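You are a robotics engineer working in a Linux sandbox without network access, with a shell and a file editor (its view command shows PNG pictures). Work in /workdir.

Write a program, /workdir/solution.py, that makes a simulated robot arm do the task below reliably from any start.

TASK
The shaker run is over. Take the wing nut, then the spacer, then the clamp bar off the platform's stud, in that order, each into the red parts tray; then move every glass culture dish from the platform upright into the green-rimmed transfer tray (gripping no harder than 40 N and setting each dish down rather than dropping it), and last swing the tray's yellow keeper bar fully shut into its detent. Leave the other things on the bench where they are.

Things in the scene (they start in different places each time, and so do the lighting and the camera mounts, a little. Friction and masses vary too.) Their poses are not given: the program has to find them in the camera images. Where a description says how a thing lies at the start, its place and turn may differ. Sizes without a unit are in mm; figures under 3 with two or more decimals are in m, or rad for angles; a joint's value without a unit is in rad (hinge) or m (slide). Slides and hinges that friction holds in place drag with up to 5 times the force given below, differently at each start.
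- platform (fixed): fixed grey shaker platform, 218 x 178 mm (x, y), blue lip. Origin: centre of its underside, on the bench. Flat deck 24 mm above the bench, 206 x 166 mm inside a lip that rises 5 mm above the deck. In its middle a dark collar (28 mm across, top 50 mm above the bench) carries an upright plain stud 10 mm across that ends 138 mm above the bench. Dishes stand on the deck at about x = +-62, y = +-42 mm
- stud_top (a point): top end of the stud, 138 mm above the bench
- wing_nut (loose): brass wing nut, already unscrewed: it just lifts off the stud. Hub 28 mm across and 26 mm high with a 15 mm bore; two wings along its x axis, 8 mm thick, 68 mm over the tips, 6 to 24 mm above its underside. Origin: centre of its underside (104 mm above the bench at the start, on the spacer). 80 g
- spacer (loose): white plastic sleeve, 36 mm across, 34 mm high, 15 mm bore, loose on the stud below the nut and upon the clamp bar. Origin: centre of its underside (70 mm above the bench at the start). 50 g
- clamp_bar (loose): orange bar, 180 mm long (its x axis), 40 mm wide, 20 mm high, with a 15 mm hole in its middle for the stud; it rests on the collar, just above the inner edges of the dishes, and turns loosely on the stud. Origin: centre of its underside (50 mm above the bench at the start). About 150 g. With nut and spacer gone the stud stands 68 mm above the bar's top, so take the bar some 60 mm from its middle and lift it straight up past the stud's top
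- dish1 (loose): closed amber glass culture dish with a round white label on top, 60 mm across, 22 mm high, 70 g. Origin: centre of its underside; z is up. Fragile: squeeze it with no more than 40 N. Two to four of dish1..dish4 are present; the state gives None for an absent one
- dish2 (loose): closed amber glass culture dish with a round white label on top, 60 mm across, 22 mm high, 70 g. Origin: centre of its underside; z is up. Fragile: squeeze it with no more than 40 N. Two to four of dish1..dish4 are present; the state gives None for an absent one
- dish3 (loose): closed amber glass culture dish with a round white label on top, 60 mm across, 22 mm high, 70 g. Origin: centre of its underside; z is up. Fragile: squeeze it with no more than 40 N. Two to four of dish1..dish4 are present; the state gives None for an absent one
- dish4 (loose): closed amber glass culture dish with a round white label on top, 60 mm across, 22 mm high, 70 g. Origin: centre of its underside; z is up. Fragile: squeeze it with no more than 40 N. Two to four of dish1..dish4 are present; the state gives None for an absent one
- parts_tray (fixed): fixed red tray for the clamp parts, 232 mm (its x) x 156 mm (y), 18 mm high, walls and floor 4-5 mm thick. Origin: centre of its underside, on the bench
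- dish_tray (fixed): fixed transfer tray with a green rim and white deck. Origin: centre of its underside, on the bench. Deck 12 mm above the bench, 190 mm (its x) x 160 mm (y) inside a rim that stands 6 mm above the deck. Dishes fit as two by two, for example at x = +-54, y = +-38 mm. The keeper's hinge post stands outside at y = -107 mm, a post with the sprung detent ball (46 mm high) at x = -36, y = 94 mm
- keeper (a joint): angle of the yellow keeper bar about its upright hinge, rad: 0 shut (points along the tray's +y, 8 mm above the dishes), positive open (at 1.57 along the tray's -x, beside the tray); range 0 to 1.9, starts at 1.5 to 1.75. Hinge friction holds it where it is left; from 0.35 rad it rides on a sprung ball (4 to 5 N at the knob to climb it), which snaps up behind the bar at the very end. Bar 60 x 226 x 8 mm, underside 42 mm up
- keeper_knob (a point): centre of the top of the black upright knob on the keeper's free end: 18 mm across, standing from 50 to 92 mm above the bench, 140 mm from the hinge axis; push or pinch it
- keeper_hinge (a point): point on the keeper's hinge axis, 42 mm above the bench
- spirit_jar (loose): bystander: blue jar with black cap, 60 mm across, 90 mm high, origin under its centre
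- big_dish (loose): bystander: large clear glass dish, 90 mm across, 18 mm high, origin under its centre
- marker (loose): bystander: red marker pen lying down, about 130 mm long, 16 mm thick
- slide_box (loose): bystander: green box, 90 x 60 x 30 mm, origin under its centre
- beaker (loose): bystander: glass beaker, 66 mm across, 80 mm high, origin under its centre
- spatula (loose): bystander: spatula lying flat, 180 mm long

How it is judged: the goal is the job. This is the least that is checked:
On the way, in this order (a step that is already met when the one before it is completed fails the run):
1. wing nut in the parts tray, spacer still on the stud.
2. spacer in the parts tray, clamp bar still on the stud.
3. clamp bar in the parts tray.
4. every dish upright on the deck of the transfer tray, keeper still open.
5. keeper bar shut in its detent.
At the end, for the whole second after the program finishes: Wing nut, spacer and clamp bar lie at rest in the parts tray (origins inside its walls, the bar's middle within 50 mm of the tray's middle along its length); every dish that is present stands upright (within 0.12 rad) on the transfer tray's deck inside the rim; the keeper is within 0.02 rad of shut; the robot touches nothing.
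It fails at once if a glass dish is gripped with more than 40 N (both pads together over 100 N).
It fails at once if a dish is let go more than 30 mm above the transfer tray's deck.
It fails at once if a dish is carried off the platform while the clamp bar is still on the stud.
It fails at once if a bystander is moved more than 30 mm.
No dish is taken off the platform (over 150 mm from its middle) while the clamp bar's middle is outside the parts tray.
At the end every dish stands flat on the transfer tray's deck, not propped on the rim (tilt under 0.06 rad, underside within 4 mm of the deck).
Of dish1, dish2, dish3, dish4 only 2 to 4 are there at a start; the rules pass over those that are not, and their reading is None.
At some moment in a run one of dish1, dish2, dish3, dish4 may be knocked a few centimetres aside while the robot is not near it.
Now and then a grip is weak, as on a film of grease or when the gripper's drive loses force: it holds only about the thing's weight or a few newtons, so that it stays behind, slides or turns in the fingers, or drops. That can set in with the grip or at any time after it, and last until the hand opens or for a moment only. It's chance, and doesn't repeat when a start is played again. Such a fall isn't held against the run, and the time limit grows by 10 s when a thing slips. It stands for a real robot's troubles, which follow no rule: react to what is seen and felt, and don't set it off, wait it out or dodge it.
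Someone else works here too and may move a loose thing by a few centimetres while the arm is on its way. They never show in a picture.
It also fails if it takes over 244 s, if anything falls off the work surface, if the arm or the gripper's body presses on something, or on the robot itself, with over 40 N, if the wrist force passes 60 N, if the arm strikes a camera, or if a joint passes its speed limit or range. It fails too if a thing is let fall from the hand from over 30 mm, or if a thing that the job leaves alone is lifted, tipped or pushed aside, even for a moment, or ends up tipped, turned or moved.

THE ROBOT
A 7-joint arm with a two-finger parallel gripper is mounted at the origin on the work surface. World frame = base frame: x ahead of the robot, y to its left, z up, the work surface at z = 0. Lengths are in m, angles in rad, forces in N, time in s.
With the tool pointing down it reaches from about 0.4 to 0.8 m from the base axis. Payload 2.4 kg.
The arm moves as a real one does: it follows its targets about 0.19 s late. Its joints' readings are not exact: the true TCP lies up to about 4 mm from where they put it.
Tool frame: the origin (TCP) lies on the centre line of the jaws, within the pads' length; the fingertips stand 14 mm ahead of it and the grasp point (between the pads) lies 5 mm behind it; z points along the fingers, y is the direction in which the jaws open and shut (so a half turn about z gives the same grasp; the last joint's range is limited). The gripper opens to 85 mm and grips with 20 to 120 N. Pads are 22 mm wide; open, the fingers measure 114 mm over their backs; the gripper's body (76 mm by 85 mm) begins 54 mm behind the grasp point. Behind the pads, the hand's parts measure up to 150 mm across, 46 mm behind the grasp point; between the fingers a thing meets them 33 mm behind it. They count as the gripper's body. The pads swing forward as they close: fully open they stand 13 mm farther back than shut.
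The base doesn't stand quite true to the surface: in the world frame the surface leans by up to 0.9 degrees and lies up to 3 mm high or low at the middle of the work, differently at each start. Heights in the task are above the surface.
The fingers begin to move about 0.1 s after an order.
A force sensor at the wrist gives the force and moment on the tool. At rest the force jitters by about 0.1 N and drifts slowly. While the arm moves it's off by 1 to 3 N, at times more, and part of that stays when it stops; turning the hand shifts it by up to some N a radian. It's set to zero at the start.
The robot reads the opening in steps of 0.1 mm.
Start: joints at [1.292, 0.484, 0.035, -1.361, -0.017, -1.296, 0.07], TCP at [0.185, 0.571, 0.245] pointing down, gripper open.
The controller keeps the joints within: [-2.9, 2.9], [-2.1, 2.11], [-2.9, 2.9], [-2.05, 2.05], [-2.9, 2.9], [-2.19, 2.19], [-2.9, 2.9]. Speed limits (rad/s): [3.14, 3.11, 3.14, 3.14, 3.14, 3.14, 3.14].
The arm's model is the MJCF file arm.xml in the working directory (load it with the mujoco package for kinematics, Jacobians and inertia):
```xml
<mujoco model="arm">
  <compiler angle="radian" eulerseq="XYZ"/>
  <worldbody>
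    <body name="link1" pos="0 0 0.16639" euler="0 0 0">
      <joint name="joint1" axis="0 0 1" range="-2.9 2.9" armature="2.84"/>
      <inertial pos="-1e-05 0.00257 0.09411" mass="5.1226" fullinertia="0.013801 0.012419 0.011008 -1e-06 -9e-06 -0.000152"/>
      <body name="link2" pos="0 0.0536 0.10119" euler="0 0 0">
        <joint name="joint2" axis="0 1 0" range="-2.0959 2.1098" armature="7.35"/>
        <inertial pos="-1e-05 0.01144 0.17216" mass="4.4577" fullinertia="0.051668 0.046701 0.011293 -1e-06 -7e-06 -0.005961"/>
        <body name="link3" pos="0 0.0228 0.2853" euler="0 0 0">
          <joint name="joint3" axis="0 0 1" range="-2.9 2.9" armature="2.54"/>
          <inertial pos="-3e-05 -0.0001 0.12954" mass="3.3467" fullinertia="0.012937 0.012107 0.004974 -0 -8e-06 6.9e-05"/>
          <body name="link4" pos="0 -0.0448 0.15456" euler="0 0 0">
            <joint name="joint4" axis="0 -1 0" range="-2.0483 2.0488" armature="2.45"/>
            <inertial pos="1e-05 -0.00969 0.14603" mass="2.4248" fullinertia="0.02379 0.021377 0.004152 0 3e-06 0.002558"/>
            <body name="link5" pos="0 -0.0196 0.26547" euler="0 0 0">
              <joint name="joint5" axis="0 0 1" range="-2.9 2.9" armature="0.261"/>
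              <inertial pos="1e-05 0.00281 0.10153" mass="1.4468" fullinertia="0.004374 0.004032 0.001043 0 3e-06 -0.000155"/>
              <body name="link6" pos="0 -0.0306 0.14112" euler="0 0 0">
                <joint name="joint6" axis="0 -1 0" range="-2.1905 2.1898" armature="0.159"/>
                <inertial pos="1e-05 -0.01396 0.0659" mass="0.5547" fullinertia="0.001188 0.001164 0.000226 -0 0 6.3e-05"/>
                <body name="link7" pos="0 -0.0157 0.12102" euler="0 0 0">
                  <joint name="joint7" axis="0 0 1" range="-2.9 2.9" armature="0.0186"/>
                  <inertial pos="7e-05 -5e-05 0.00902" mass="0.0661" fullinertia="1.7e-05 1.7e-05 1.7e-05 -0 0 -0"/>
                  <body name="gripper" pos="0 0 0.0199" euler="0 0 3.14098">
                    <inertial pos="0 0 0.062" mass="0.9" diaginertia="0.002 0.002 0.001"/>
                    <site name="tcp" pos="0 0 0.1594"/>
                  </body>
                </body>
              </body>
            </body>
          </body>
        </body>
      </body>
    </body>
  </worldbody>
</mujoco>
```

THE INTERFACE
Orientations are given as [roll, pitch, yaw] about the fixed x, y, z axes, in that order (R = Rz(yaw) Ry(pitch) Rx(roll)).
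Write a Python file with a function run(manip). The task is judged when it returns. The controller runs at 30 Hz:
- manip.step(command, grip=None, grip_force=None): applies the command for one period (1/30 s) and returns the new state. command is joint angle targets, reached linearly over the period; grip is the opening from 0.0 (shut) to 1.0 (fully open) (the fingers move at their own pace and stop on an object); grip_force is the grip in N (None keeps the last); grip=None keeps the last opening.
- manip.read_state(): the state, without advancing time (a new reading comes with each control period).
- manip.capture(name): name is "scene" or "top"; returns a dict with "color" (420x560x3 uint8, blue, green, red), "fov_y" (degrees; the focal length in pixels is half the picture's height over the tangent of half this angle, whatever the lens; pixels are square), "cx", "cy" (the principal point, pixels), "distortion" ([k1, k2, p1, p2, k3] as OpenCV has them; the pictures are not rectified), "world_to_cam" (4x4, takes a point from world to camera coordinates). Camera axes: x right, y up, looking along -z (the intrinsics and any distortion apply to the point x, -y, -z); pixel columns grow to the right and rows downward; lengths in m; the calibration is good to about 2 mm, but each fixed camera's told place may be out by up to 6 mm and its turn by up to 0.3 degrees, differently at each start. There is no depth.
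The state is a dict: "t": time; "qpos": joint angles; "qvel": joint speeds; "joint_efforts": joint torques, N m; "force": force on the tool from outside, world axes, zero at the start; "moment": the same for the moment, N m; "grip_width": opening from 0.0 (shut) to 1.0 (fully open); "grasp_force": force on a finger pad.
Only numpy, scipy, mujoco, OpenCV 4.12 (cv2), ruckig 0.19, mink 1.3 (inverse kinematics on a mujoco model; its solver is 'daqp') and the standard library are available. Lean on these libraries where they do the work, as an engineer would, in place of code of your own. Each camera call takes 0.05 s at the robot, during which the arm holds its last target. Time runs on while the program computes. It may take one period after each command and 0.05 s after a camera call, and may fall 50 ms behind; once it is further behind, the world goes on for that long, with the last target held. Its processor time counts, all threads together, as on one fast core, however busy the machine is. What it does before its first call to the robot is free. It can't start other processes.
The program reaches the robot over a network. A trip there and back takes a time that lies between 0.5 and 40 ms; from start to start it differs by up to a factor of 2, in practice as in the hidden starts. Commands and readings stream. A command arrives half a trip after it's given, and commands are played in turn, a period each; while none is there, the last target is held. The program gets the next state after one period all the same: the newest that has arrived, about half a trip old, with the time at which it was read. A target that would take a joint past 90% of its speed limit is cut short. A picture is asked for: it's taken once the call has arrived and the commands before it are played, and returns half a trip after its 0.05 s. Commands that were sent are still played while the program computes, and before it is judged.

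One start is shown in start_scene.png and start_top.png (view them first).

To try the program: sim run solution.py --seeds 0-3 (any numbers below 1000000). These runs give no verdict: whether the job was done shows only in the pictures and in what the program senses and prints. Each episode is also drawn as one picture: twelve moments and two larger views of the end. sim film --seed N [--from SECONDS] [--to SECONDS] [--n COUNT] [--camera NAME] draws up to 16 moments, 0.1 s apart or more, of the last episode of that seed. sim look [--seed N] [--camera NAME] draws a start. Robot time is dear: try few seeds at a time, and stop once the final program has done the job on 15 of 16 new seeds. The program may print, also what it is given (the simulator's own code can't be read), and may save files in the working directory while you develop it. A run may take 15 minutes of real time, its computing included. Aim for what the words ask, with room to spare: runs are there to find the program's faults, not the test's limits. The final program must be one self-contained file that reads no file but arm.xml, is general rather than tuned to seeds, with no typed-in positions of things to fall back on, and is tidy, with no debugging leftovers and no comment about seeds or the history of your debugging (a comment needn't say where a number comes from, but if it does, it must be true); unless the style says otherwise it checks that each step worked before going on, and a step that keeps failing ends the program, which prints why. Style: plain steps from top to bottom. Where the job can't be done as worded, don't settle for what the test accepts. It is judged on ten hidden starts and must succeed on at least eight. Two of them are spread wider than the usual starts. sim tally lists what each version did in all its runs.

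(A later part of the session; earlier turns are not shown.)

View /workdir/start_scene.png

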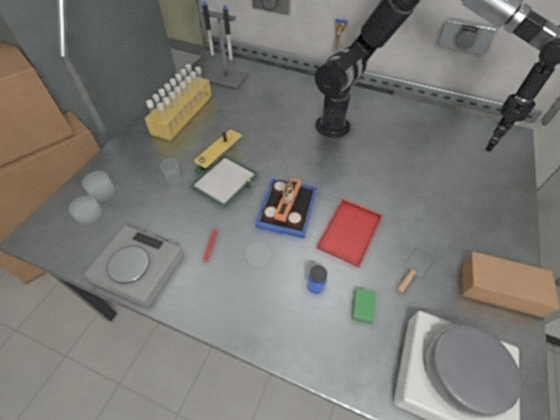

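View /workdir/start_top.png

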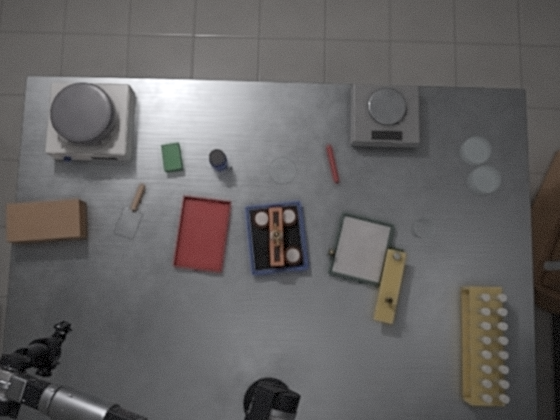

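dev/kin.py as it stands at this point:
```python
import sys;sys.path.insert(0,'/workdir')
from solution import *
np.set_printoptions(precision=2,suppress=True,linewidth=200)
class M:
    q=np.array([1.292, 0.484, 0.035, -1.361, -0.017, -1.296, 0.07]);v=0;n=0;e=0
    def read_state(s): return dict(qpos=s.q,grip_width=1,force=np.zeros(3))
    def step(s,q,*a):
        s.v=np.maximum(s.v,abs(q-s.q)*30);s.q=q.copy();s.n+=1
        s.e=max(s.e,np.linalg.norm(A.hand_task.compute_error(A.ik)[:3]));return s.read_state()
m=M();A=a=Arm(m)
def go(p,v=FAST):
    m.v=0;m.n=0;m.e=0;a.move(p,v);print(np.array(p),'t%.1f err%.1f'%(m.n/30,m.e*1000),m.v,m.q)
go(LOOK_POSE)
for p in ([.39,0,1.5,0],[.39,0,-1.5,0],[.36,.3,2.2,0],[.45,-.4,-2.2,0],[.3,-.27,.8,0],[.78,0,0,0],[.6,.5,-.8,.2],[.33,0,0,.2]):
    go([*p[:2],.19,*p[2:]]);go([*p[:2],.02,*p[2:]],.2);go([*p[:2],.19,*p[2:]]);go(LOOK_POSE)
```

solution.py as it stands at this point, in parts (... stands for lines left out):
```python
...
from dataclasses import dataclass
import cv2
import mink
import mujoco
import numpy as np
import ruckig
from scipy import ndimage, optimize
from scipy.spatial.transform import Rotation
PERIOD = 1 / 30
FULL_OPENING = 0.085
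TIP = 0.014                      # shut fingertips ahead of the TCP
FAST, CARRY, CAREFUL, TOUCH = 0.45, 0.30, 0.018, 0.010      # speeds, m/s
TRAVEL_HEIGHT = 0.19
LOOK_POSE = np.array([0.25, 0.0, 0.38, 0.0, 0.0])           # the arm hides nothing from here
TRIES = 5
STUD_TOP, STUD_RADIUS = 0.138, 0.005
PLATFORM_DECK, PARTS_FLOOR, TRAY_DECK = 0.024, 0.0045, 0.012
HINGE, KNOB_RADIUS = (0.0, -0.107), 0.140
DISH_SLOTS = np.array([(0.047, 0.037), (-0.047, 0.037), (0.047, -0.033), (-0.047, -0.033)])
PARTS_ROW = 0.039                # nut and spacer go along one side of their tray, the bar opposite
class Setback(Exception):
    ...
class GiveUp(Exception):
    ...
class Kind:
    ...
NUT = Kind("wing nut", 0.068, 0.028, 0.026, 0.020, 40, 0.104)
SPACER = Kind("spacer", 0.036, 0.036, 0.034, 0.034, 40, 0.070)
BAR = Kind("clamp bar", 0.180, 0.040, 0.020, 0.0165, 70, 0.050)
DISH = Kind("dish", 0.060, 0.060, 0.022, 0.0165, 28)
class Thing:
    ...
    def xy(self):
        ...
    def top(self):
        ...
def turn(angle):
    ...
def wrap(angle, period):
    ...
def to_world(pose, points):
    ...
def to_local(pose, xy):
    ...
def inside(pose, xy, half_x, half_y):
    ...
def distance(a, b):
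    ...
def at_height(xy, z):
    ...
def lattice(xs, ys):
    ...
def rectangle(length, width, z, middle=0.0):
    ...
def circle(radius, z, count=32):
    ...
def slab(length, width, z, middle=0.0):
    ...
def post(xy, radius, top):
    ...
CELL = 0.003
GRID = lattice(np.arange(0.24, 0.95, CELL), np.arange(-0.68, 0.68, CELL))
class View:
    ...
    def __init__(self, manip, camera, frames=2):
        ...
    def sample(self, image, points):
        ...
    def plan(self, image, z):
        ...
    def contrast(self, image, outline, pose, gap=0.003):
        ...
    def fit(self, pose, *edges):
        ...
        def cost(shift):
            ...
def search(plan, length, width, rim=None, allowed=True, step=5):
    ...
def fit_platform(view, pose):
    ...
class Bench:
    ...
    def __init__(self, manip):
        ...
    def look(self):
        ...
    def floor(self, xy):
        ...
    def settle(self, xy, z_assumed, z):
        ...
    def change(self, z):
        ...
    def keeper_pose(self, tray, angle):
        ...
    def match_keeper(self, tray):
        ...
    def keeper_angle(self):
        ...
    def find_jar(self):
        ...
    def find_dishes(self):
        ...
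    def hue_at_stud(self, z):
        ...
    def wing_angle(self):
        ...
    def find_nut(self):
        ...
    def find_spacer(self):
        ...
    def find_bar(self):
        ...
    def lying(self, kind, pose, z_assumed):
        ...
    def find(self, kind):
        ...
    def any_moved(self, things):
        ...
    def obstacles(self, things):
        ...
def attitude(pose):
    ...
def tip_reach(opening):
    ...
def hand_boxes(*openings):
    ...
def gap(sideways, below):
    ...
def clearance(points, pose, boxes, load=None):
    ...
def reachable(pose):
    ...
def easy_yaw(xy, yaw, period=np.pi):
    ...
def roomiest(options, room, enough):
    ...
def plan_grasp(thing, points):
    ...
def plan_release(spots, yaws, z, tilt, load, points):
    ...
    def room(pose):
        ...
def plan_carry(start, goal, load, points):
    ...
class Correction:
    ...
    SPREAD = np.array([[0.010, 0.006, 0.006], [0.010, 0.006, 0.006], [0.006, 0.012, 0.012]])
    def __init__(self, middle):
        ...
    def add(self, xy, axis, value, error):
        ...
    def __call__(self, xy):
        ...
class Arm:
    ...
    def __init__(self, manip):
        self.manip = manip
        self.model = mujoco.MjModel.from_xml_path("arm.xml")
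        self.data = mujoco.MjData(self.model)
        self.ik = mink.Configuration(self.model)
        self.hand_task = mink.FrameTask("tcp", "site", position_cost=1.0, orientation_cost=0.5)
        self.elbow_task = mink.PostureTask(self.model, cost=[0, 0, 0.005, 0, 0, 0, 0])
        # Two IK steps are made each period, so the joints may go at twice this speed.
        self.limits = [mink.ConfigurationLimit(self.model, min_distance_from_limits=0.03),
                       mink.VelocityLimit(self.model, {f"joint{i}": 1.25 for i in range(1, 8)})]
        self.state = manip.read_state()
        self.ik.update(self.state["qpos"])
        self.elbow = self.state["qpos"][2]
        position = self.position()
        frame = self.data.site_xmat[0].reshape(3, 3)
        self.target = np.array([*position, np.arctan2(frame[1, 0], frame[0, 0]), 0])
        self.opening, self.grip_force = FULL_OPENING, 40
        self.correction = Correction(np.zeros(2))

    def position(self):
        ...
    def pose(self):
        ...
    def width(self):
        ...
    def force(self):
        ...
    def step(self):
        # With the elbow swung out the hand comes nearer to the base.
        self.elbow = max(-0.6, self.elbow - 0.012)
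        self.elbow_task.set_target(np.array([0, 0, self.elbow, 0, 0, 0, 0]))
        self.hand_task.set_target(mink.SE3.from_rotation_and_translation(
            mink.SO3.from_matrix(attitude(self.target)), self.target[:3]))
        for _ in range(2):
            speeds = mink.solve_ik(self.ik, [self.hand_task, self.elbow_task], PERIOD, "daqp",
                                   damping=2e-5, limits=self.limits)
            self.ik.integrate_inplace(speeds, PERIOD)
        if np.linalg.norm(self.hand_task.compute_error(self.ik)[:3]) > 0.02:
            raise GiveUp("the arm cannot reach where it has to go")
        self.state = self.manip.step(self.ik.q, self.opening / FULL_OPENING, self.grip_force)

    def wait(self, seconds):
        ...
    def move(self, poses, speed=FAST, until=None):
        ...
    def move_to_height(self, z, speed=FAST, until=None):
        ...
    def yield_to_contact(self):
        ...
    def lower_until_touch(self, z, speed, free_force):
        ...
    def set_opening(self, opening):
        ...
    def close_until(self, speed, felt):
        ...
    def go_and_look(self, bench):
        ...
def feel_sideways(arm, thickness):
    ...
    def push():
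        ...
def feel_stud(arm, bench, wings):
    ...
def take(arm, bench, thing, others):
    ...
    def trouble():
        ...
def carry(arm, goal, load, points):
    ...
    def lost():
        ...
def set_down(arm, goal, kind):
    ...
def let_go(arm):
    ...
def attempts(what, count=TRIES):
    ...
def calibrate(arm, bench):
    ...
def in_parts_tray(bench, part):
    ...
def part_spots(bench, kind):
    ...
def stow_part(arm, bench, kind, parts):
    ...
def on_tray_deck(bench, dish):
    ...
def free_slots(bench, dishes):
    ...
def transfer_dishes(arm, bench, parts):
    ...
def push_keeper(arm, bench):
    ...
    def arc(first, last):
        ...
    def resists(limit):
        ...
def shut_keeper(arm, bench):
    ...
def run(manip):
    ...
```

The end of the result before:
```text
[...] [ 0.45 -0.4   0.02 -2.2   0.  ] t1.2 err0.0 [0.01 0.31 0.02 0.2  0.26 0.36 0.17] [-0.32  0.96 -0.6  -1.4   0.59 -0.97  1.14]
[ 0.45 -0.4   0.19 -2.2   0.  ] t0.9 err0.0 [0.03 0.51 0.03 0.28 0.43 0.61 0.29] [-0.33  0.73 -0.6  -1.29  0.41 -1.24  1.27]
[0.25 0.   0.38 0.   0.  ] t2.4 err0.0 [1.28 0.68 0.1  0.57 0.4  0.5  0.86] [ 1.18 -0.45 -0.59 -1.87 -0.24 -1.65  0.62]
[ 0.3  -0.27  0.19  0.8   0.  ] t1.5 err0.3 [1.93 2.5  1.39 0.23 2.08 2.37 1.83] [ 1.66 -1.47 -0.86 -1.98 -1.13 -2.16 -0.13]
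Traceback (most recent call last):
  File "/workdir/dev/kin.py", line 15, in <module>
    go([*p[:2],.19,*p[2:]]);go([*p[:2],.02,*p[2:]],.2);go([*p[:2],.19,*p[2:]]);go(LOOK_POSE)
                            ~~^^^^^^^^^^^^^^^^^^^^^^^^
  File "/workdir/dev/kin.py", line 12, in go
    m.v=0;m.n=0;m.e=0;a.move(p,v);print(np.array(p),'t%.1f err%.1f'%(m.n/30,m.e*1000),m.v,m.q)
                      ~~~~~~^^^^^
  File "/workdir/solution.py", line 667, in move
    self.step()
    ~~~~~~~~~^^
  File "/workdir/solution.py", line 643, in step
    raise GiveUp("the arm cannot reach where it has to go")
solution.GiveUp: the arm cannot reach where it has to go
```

```bash
cd /workdir; python - <<'E'
s=open('solution.py').read()
s=s.replace("cost=[0, 0, 0.005, 0, 0, 0, 0]","cost=[0.005, 0, 0, 0, 0, 0, 0]")
s=s.replace('''        self.elbow = self.state["qpos"][2]
''','')
old=s[s.index("        # With the elbow swung"):s.index("        self.hand_task.set_target")]
s=s.replace(old,'''        # With the elbow swung out the hand comes nearer to the base.
        x, y = self.target[:2]
        swing = np.interp(np.hypot(x, y), (0.38, 0.62), (0.68, 0.05))
        self.elbow_task.set_target(np.array([np.arctan2(y, x) + swing, 0, 0, 0, 0, 0, 0]))
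''')
open('solution.py','w').write(s)
E
python dev/kin.py; wc solution.py
```

```text
[0.25 0.   0.38 0.   0.  ] t2.1 err0.0 [1.39 0.97 1.24 0.63 0.6  0.4  0.83] [ 0.68 -0.36 -0.34 -1.89 -0.12 -1.59  0.36]
[0.39 0.   0.19 1.5  0.  ] t1.7 err0.2 [1.54 0.7  1.2  0.21 0.61 0.56 1.81] [ 0.65  0.26 -0.63 -1.91  0.18 -1.02 -1.56]
[0.39 0.   0.02 1.5  0.  ] t1.2 err0.0 [0.11 0.56 0.2  0.2  0.76 0.48 0.67] [ 0.64  0.71 -0.72 -2.    0.72 -0.71 -2.03]
[0.39 0.   0.19 1.5  0.  ] t0.9 err0.0 [0.23 1.08 0.5  0.19 1.35 0.65 1.19] [ 0.65  0.26 -0.63 -1.91  0.18 -1.02 -1.56]
[0.25 0.   0.38 0.   0.  ] t1.7 err0.2 [2.17 1.01 2.41 0.29 0.6  0.56 1.91] [ 0.68 -0.36 -0.34 -1.89 -0.12 -1.59  0.36]
[ 0.39  0.    0.19 -1.5   0.  ] t1.7 err0.0 [0.11 0.67 0.29 0.13 0.47 0.56 1.06] [ 0.65  0.26 -0.63 -1.91  0.18 -1.02  1.44]
[ 0.39  0.    0.02 -1.5   0.  ] t1.2 err0.0 [0.11 0.56 0.2  0.2  0.76 0.48 0.67] [ 0.64  0.71 -0.72 -2.    0.72 -0.71  0.97]
[ 0.39  0.    0.19 -1.5   0.  ] t0.9 err0.0 [0.23 1.08 0.5  0.19 1.35 0.65 1.19] [ 0.65  0.26 -0.63 -1.91  0.18 -1.02  1.44]
[0.25 0.   0.38 0.   0.  ] t1.7 err0.0 [0.17 0.68 0.31 0.13 0.48 0.56 1.06] [ 0.68 -0.36 -0.34 -1.89 -0.12 -1.59  0.36]
[0.36 0.3  0.19 2.2  0.  ] t2.2 err0.1 [0.71 0.64 0.6  0.24 0.37 0.4  1.4 ] [ 1.14  0.39 -0.47 -1.73  0.2  -1.07 -1.59]
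[0.36 0.3  0.02 2.2  0.  ] t1.2 err0.0 [0.05 0.41 0.09 0.2  0.4  0.45 0.33] [ 1.14  0.7  -0.5  -1.83  0.48 -0.73 -1.83]
[0.36 0.3  0.19 2.2  0.  ] t0.9 err0.0 [0.08 0.71 0.15 0.26 0.68 0.74 0.55] [ 1.14  0.39 -0.47 -1.73  0.2  -1.07 -1.59]
[0.25 0.   0.38 0.   0.  ] t2.2 err0.1 [1.84 0.83 1.71 0.33 0.45 0.4  1.45] [ 0.68 -0.36 -0.34 -1.89 -0.12 -1.59  0.36]
[ 0.45 -0.4   0.19 -2.2   0.  ] t2.4 err0.0 [0.84 0.75 0.67 0.41 0.45 0.41 1.18] [-0.63  0.55 -0.06 -1.41  0.04 -1.18  1.51]
[ 0.45 -0.4   0.02 -2.2   0.  ] t1.2 err0.0 [0.02 0.28 0.04 0.22 0.03 0.42 0.02] [-0.63  0.76 -0.06 -1.54  0.05 -0.85  1.49]
[ 0.45 -0.4   0.19 -2.2   0.  ] t0.9 err0.0 [0.01 0.47 0.01 0.32 0.05 0.73 0.04] [-0.63  0.55 -0.06 -1.41  0.03 -1.18  1.51]
[0.25 0.   0.38 0.   0.  ] t2.4 err0.0 [0.91 0.73 0.69 0.41 0.42 0.41 1.19] [ 0.68 -0.36 -0.34 -1.89 -0.12 -1.59  0.36]
[ 0.3  -0.27  0.19  0.8   0.  ] t1.5 err0.2 [2.5  1.2  1.33 0.27 0.84 0.74 2.5 ] [-0.11  0.29 -0.61 -1.88  0.19 -1.03 -1.6 ]
[ 0.3  -0.27  0.02  0.8   0.  ] t1.2 err0.0 [0.1  0.53 0.17 0.2  0.69 0.47 0.6 ] [-0.12  0.7  -0.68 -1.97  0.68 -0.71 -2.03]
[ 0.3  -0.27  0.19  0.8   0.  ] t0.9 err0.0 [0.18 0.99 0.4  0.21 1.21 0.68 1.05] [-0.11  0.29 -0.61 -1.88  0.19 -1.03 -1.6 ]
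[0.25 0.   0.38 0.   0.  ] t1.5 err0.3 [2.08 1.19 1.89 0.35 0.76 0.7  2.32] [ 0.68 -0.36 -0.34 -1.89 -0.12 -1.59  0.36]
[0.78 0.   0.19 0.   0.  ] t1.8 err0.1 [1.04 1.41 1.48 1.45 0.73 0.62 0.93] [ 0.03  1.    0.04 -0.6  -0.03 -1.54  0.06]
[0.78 0.   0.02 0.   0.  ] t1.2 err0.0 [0.06 0.19 0.19 0.33 0.16 0.42 0.05] [ 0.05  1.13 -0.02 -0.79  0.02 -1.23  0.04]
[0.78 0.   0.19 0.   0.  ] t0.9 err0.0 [0.01 0.29 0.03 0.5  0.03 0.69 0.01] [ 0.05  1.01 -0.01 -0.58  0.01 -1.55  0.04]
[0.25 0.   0.38 0.   0.  ] t1.8 err0.2 [1.19 1.44 1.4  1.5  0.77 0.63 1.05] [ 0.68 -0.36 -0.34 -1.89 -0.12 -1.59  0.36]
[ 0.6   0.5   0.19 -0.8   0.2 ] t2.1 err0.0 [0.84 1.32 1.26 1.42 0.91 0.48 1.11] [ 0.7   1.08 -0.17 -0.47  0.35 -1.62  1.43]
[ 0.6   0.5   0.02 -0.8   0.2 ] t1.2 err0.0 [0.08 0.19 0.32 0.32 0.28 0.38 0.17] [ 0.74  1.22 -0.28 -0.65  0.48 -1.34  1.32]
[ 0.6   0.5   0.19 -0.8   0.2 ] t0.9 err0.0 [0.06 0.28 0.1  0.52 0.09 0.66 0.2 ] [ 0.73  1.12 -0.33 -0.44  0.49 -1.64  1.4 ]
[0.25 0.   0.38 0.   0.  ] t2.1 err0.3 [0.89 1.37 1.31 1.48 1.35 0.53 1.07] [ 0.68 -0.36 -0.34 -1.89 -0.12 -1.59  0.36]
[0.33 0.   0.19 0.   0.2 ] t1.0 err0.0 [0.22 1.31 0.64 0.2  0.69 0.83 0.87] [ 0.68  0.29 -0.67 -1.92  0.19 -1.21 -0.07]
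[0.33 0.   0.02 0.   0.2 ] t1.2 err0.0 [0.1  0.59 0.17 0.19 0.65 0.48 0.57] [ 0.67  0.75 -0.76 -2.    0.66 -0.88 -0.5 ]
[0.33 0.   0.19 0.   0.2 ] t0.9 err0.0 [0.2  1.12 0.47 0.2  1.15 0.68 1.05] [ 0.68  0.29 -0.67 -1.92  0.19 -1.21 -0.07]
[0.25 0.   0.38 0.   0.  ] t1.0 err0.0 [0.56 1.34 1.11 0.2  0.75 0.83 0.95] [ 0.68 -0.36 -0.34 -1.89 -0.12 -1.59  0.36]
 1014  4863 42650 solution.py
```

```bash
cd /workdir; cat > dev/kin2.py <<'E'
exec(open('dev/kin.py').read().split('for p in')[0])
st=m.step
def f(q,*x): print(np.round(a.target,3).tolist(),np.round(q,3).tolist(),np.round(a.hand_task.compute_error(a.ik)*1000,2).tolist());return st(q)
m.step=f
go([.39,0,.19,1.5,0])
E
python dev/kin2.py | sed -n 1,40p
```

```text
[0.25 0.   0.38 0.   0.  ] t2.1 err0.0 [1.39 0.97 1.24 0.63 0.6  0.4  0.83] [ 0.68 -0.36 -0.34 -1.89 -0.12 -1.59  0.36]
[0.25, 0.0, 0.38, 0.0, 0.0] [0.68, -0.363, -0.341, -1.892, -0.119, -1.593, 0.358] [-0.0, -0.0, 0.0, 0.0, 0.0, -0.0]
[0.25, 0.0, 0.38, 0.001, 0.0] [0.68, -0.363, -0.341, -1.892, -0.119, -1.593, 0.356] [-0.0, -0.0, -0.0, 0.0, 0.0, -0.0]
[0.25, 0.0, 0.38, 0.004, 0.0] [0.68, -0.362, -0.342, -1.892, -0.119, -1.592, 0.353] [-0.0, -0.0, -0.0, 0.0, 0.0, -0.0]
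[0.251, 0.0, 0.379, 0.009, 0.0] [0.681, -0.361, -0.343, -1.893, -0.119, -1.59, 0.347] [-0.0, -0.0, -0.0, 0.0, 0.0, -0.0]
[0.252, 0.0, 0.378, 0.018, 0.0] [0.681, -0.358, -0.345, -1.894, -0.119, -1.586, 0.337] [-0.0, -0.0, -0.0, 0.0, 0.0, -0.0]
[0.253, 0.0, 0.376, 0.031, 0.0] [0.681, -0.355, -0.348, -1.896, -0.119, -1.581, 0.322] [-0.0, -0.0, -0.0, -0.0, 0.0, -0.0]
[0.254, 0.0, 0.374, 0.048, 0.0] [0.682, -0.35, -0.351, -1.898, -0.118, -1.574, 0.303] [-0.0, -0.0, -0.0, -0.0, 0.0, -0.0]
[0.256, 0.0, 0.371, 0.068, 0.0] [0.682, -0.344, -0.356, -1.901, -0.118, -1.565, 0.279] [-0.0, -0.0, -0.0, -0.0, 0.0, -0.0]
[0.259, 0.0, 0.368, 0.093, 0.0] [0.683, -0.337, -0.361, -1.904, -0.117, -1.555, 0.25] [-0.0, -0.0, -0.0, -0.0, 0.0, -0.0]
[0.261, 0.0, 0.365, 0.122, 0.0] [0.683, -0.329, -0.367, -1.908, -0.116, -1.543, 0.217] [-0.0, -0.0, -0.0, -0.0, 0.0, -0.0]
[0.264, 0.0, 0.36, 0.154, 0.0] [0.684, -0.319, -0.374, -1.912, -0.115, -1.529, 0.179] [-0.0, -0.0, -0.0, -0.0, 0.0, -0.0]
[0.268, 0.0, 0.356, 0.19, 0.0] [0.684, -0.308, -0.382, -1.916, -0.113, -1.514, 0.136] [-0.0, -0.0, -0.0, -0.0, 0.0, -0.0]
[0.271, 0.0, 0.351, 0.23, 0.0] [0.69, -0.296, -0.394, -1.919, -0.112, -1.497, 0.091] [-0.0, -0.0, -0.0, -0.0, 0.0, -0.0]
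[0.275, 0.0, 0.346, 0.272, 0.0] [0.699, -0.283, -0.408, -1.923, -0.111, -1.48, 0.044] [-0.01, -0.0, -0.01, -0.0, 0.01, -0.0]
[0.279, 0.0, 0.34, 0.316, 0.0] [0.707, -0.269, -0.423, -1.927, -0.11, -1.462, -0.006] [-0.01, -0.01, -0.01, -0.01, 0.03, -0.0]
[0.284, 0.0, 0.334, 0.36, 0.0] [0.714, -0.253, -0.438, -1.93, -0.107, -1.443, -0.057] [-0.02, -0.02, -0.02, -0.01, 0.04, -0.0]
[0.288, 0.0, 0.329, 0.404, 0.0] [0.72, -0.238, -0.452, -1.933, -0.104, -1.424, -0.109] [-0.02, -0.02, -0.02, -0.01, 0.05, -0.01]
[0.292, 0.0, 0.323, 0.448, 0.0] [0.725, -0.221, -0.465, -1.935, -0.1, -1.406, -0.162] [-0.02, -0.03, -0.03, -0.01, 0.06, -0.01]
[0.296, 0.0, 0.318, 0.493, 0.0] [0.729, -0.205, -0.479, -1.938, -0.095, -1.387, -0.216] [-0.03, -0.04, -0.03, -0.01, 0.07, -0.01]
[0.3, 0.0, 0.312, 0.537, 0.0] [0.732, -0.187, -0.491, -1.94, -0.09, -1.368, -0.27] [-0.02, -0.04, -0.03, -0.02, 0.07, -0.01]
[0.304, 0.0, 0.306, 0.581, 0.0] [0.733, -0.17, -0.503, -1.942, -0.083, -1.35, -0.325] [-0.02, -0.05, -0.03, -0.03, 0.06, -0.01]
[0.308, 0.0, 0.301, 0.625, 0.0] [0.734, -0.151, -0.514, -1.943, -0.076, -1.331, -0.381] [-0.02, -0.05, -0.03, -0.04, 0.05, -0.01]
[0.313, 0.0, 0.295, 0.67, 0.0] [0.735, -0.132, -0.525, -1.944, -0.068, -1.313, -0.438] [-0.01, -0.05, -0.03, -0.05, 0.03, -0.01]
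[0.317, 0.0, 0.29, 0.714, 0.0] [0.735, -0.113, -0.536, -1.945, -0.06, -1.294, -0.495] [-0.01, -0.05, -0.03, -0.05, 0.02, -0.0]
[0.321, 0.0, 0.284, 0.758, 0.0] [0.735, -0.093, -0.547, -1.946, -0.051, -1.276, -0.552] [-0.0, -0.05, -0.03, -0.06, 0.0, -0.0]
[0.325, 0.0, 0.278, 0.803, 0.0] [0.735, -0.073, -0.557, -1.946, -0.041, -1.258, -0.61] [0.0, -0.05, -0.03, -0.06, -0.02, -0.0]
[0.329, 0.0, 0.273, 0.847, 0.0] [0.735, -0.052, -0.568, -1.946, -0.03, -1.24, -0.669] [0.01, -0.05, -0.03, -0.06, -0.03, -0.0]
[0.333, 0.0, 0.267, 0.891, 0.0] [0.735, -0.031, -0.579, -1.945, -0.018, -1.223, -0.728] [0.01, -0.05, -0.02, -0.06, -0.05, -0.0]
[0.337, 0.0, 0.262, 0.935, 0.0] [0.735, -0.01, -0.59, -1.944, -0.006, -1.205, -0.788] [0.02, -0.05, -0.02, -0.06, -0.07, -0.0]
[0.341, 0.0, 0.256, 0.98, 0.0] [0.735, 0.012, -0.601, -1.943, 0.008, -1.189, -0.848] [0.02, -0.05, -0.02, -0.06, -0.09, -0.0]
[0.346, 0.0, 0.25, 1.024, 0.0] [0.684, 0.024, -0.561, -1.948, 0.014, -1.173, -0.906] [0.01, -0.01, -0.0, 0.04, -0.04, 0.0]
[0.35, 0.0, 0.245, 1.068, 0.0] [0.652, 0.039, -0.539, -1.951, 0.022, -1.157, -0.963] [0.01, -0.02, 0.04, 0.21, 0.04, 0.01]
[0.354, 0.0, 0.239, 1.113, 0.0] [0.633, 0.056, -0.528, -1.952, 0.031, -1.142, -1.02] [0.02, -0.04, 0.08, 0.36, 0.12, 0.03]
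[0.358, 0.0, 0.233, 1.157, 0.0] [0.62, 0.074, -0.524, -1.951, 0.04, -1.126, -1.076] [0.02, -0.06, 0.12, 0.46, 0.18, 0.05]
[0.362, 0.0, 0.228, 1.201, 0.0] [0.612, 0.093, -0.524, -1.95, 0.051, -1.111, -1.133] [0.02, -0.07, 0.14, 0.53, 0.24, 0.06]
[0.366, 0.0, 0.222, 1.244, 0.0] [0.604, 0.111, -0.524, -1.948, 0.062, -1.097, -1.189] [0.02, -0.07, 0.15, 0.52, 0.25, 0.07]
[0.37, 0.0, 0.217, 1.285, 0.0] [0.598, 0.13, -0.525, -1.946, 0.073, -1.083, -1.242] [0.02, -0.07, 0.14, 0.49, 0.25, 0.07]
[0.374, 0.0, 0.212, 1.324, 0.0] [0.595, 0.147, -0.528, -1.944, 0.084, -1.071, -1.292] [0.02, -0.07, 0.14, 0.45, 0.23, 0.07]
[0.377, 0.0, 0.208, 1.359, 0.0] [0.609, 0.169, -0.551, -1.938, 0.101, -1.06, -1.343] [0.02, -0.07, 0.13, 0.41, 0.2, 0.07]
```

```bash
cd /workdir; python - <<'E'
import mink,inspect
print(inspect.getsource(mink.solve_ik)[-2500:]);print(inspect.getsource(mink.FrameTask.compute_qp_objective) if 'compute_qp_objective' in mink.FrameTask.__dict__ else '');print(inspect.getsource(mink.FrameTask.compute_jacobian)[-900:]);print(inspect.getsource(mink.ConfigurationLimit.compute_qp_inequalities)[-1800:])
E
sed -i 's/position_cost=1.0, orientation_cost=0.5/position_cost=200, orientation_cost=100/; s/cost=\[0.005, 0/cost=[1, 0/; s/damping=2e-5/damping=0.8/' solution.py; python dev/kin.py | head -5
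```

```text
def solve_ik(
    configuration: Configuration,
    tasks: Sequence[BaseTask],
    dt: float,
    solver: str,
    damping: float = 1e-12,
    safety_break: bool = False,
    limits: Sequence[Limit] | None = None,
    constraints: Sequence[Task] | None = None,
    **kwargs,
) -> np.ndarray:
    r"""Solve the differential inverse kinematics problem.

    Computes a velocity tangent to the current robot configuration. The computed
    velocity satisfies at (weighted) best the set of provided kinematic tasks.

    Args:
        configuration: Robot configuration.
        tasks: List of kinematic tasks.
        dt: Integration timestep in [s].
        solver: Backend quadratic programming (QP) solver.
        damping: Levenberg-Marquardt damping applied to all tasks. Higher values
            improve numerical stability but slow down task convergence. This
            value applies to all dofs, including floating-base coordinates.
        safety_break: If True, stop execution and raise an exception if
            the current configuration is outside limits. If False, print a
            warning and continue execution.
        limits: List of limits to enforce. Set to empty list to disable. If None,
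            defaults to a configuration limit.
        constraints: List of tasks to enforce as equality constraints. These tasks
            will be satisfied exactly rather than in a least-squares sense.
        kwargs: Keyword arguments to forward to the backend QP solver.

    Raises:
        NotWithinConfigurationLimits: If the current configuration is outside
            the joint limits and `safety_break` is True.
        NoSolutionFound: If the QP solver fails to find a solution.

    Returns:
        Velocity :math:`v` in tangent space.
    """
    configuration.check_limits(safety_break=safety_break)
    problem = build_ik(configuration, tasks, dt, damping, limits, constraints)
    result = qpsolvers.solve_problem(problem, solver=solver, **kwargs)
    if not result.found:
        raise NoSolutionFound(solver)
    delta_q = result.x
    assert delta_q is not None
    v: np.ndarray = delta_q / dt
    return v

    def compute_qp_objective(self, configuration: Configuration) -> Objective:
        r"""Compute the matrix-vector pair :math:`(H, c)` of the QP objective.

        Overrides the base implementation to compute the frame transform once
        and reuse it for both error and Jacobian computation.
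        """
        error, jacobian = self._error_and_jacobian(configuration)
        return self._assemble_qp(error, jacobian, configuration._eye_nv)

ompute the frame task Jacobian.

        The derivation of the formula for this Jacobian is detailed in
        [FrameTaskJacobian]_.

        Args:
            configuration: Robot configuration :math:`q`.

        Returns:
            Frame task jacobian :math:`J(q)`.
        """
        if self.transform_target_to_world is None:
            raise TargetNotSet(self.__class__.__name__)

        jac = configuration.get_frame_jacobian(self.frame_name, self.frame_type)
        frame = configuration._get_transform_frame_to_world_wxyz_xyz(
            self.frame_name, self.frame_type
        )
        target = self.transform_target_to_world.wxyz_xyz
        if _native is not None:
            T_tb = _native.se3_inverse_multiply(target, frame)
            return -_native.se3_jlog(T_tb) @ jac
        T_tb = SE3(wxyz_xyz=target).inverse() @ SE3(wxyz_xyz=frame)
        return -T_tb.jlog() @ jac

max = np.empty((self.model.nv,))
            mujoco.mj_differentiatePos(
                m=self.model,
                qvel=delta_q_max,
                dt=1.0,
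                qpos1=q,
                qpos2=self.upper,
            )

            # Lower.
            delta_q_min = np.empty((self.model.nv,))
            mujoco.mj_differentiatePos(
                m=self.model,
                qvel=delta_q_min,
                dt=1.0,
                # NOTE: mujoco.mj_differentiatePos does `qpos2 - qpos1` so notice the
                # order swap here compared to above.
                qpos1=self.lower,
                qpos2=q,
            )

            p_min = self.gain * delta_q_min[self.indices]
            p_max = self.gain * delta_q_max[self.indices]
            G_list.append(self.projection_matrix)
            G_list.append(-self.projection_matrix)
            h_list.append(p_max)
            h_list.append(p_min)

        # Ball joints: a^T dq <= gain * (max_angle - angle) along the rotation axis.
        phi = self._phi
        for i, (padr, dadr, max_angle) in enumerate(
            zip(self._ball_qposadr, self._ball_dofadr, self._ball_max_angle)
        ):
            mujoco.mju_quat2Vel(phi, q[padr : padr + 4], 1.0)
            angle = float(np.linalg.norm(phi))
            axis = self._ball_G[i, dadr : dadr + 3]
            # The axis is undefined at the identity; leave the row zero.
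            if angle > 1e-9:
                axis[:] = phi
                axis /= angle
            else:
                axis[:] = 0.0
            self._ball_h[i] = self.gain * (max_angle - angle)
        if len(self._ball_h) > 0:
            G_list.append(self._ball_G)
            h_list.append(self._ball_h)

        return Constraint(G=np.vstack(G_list), h=np.hstack(h_list))

[0.25 0.   0.38 0.   0.  ] t2.1 err0.0 [1.39 0.97 1.24 0.63 0.6  0.4  0.83] [ 0.68 -0.36 -0.34 -1.89 -0.12 -1.59  0.36]
[0.39 0.   0.19 1.5  0.  ] t1.7 err0.2 [1.54 0.7  1.2  0.21 0.61 0.56 1.81] [ 0.65  0.26 -0.63 -1.91  0.18 -1.02 -1.56]
[0.39 0.   0.02 1.5  0.  ] t1.2 err0.0 [0.11 0.56 0.2  0.2  0.76 0.48 0.67] [ 0.64  0.71 -0.72 -2.    0.72 -0.71 -2.03]
[0.39 0.   0.19 1.5  0.  ] t0.9 err0.0 [0.23 1.08 0.5  0.19 1.35 0.65 1.19] [ 0.65  0.26 -0.63 -1.91  0.18 -1.02 -1.56]
[0.25 0.   0.38 0.   0.  ] t1.7 err0.2 [2.17 1.01 2.41 0.29 0.6  0.56 1.91] [ 0.68 -0.36 -0.34 -1.89 -0.12 -1.59  0.36]
```

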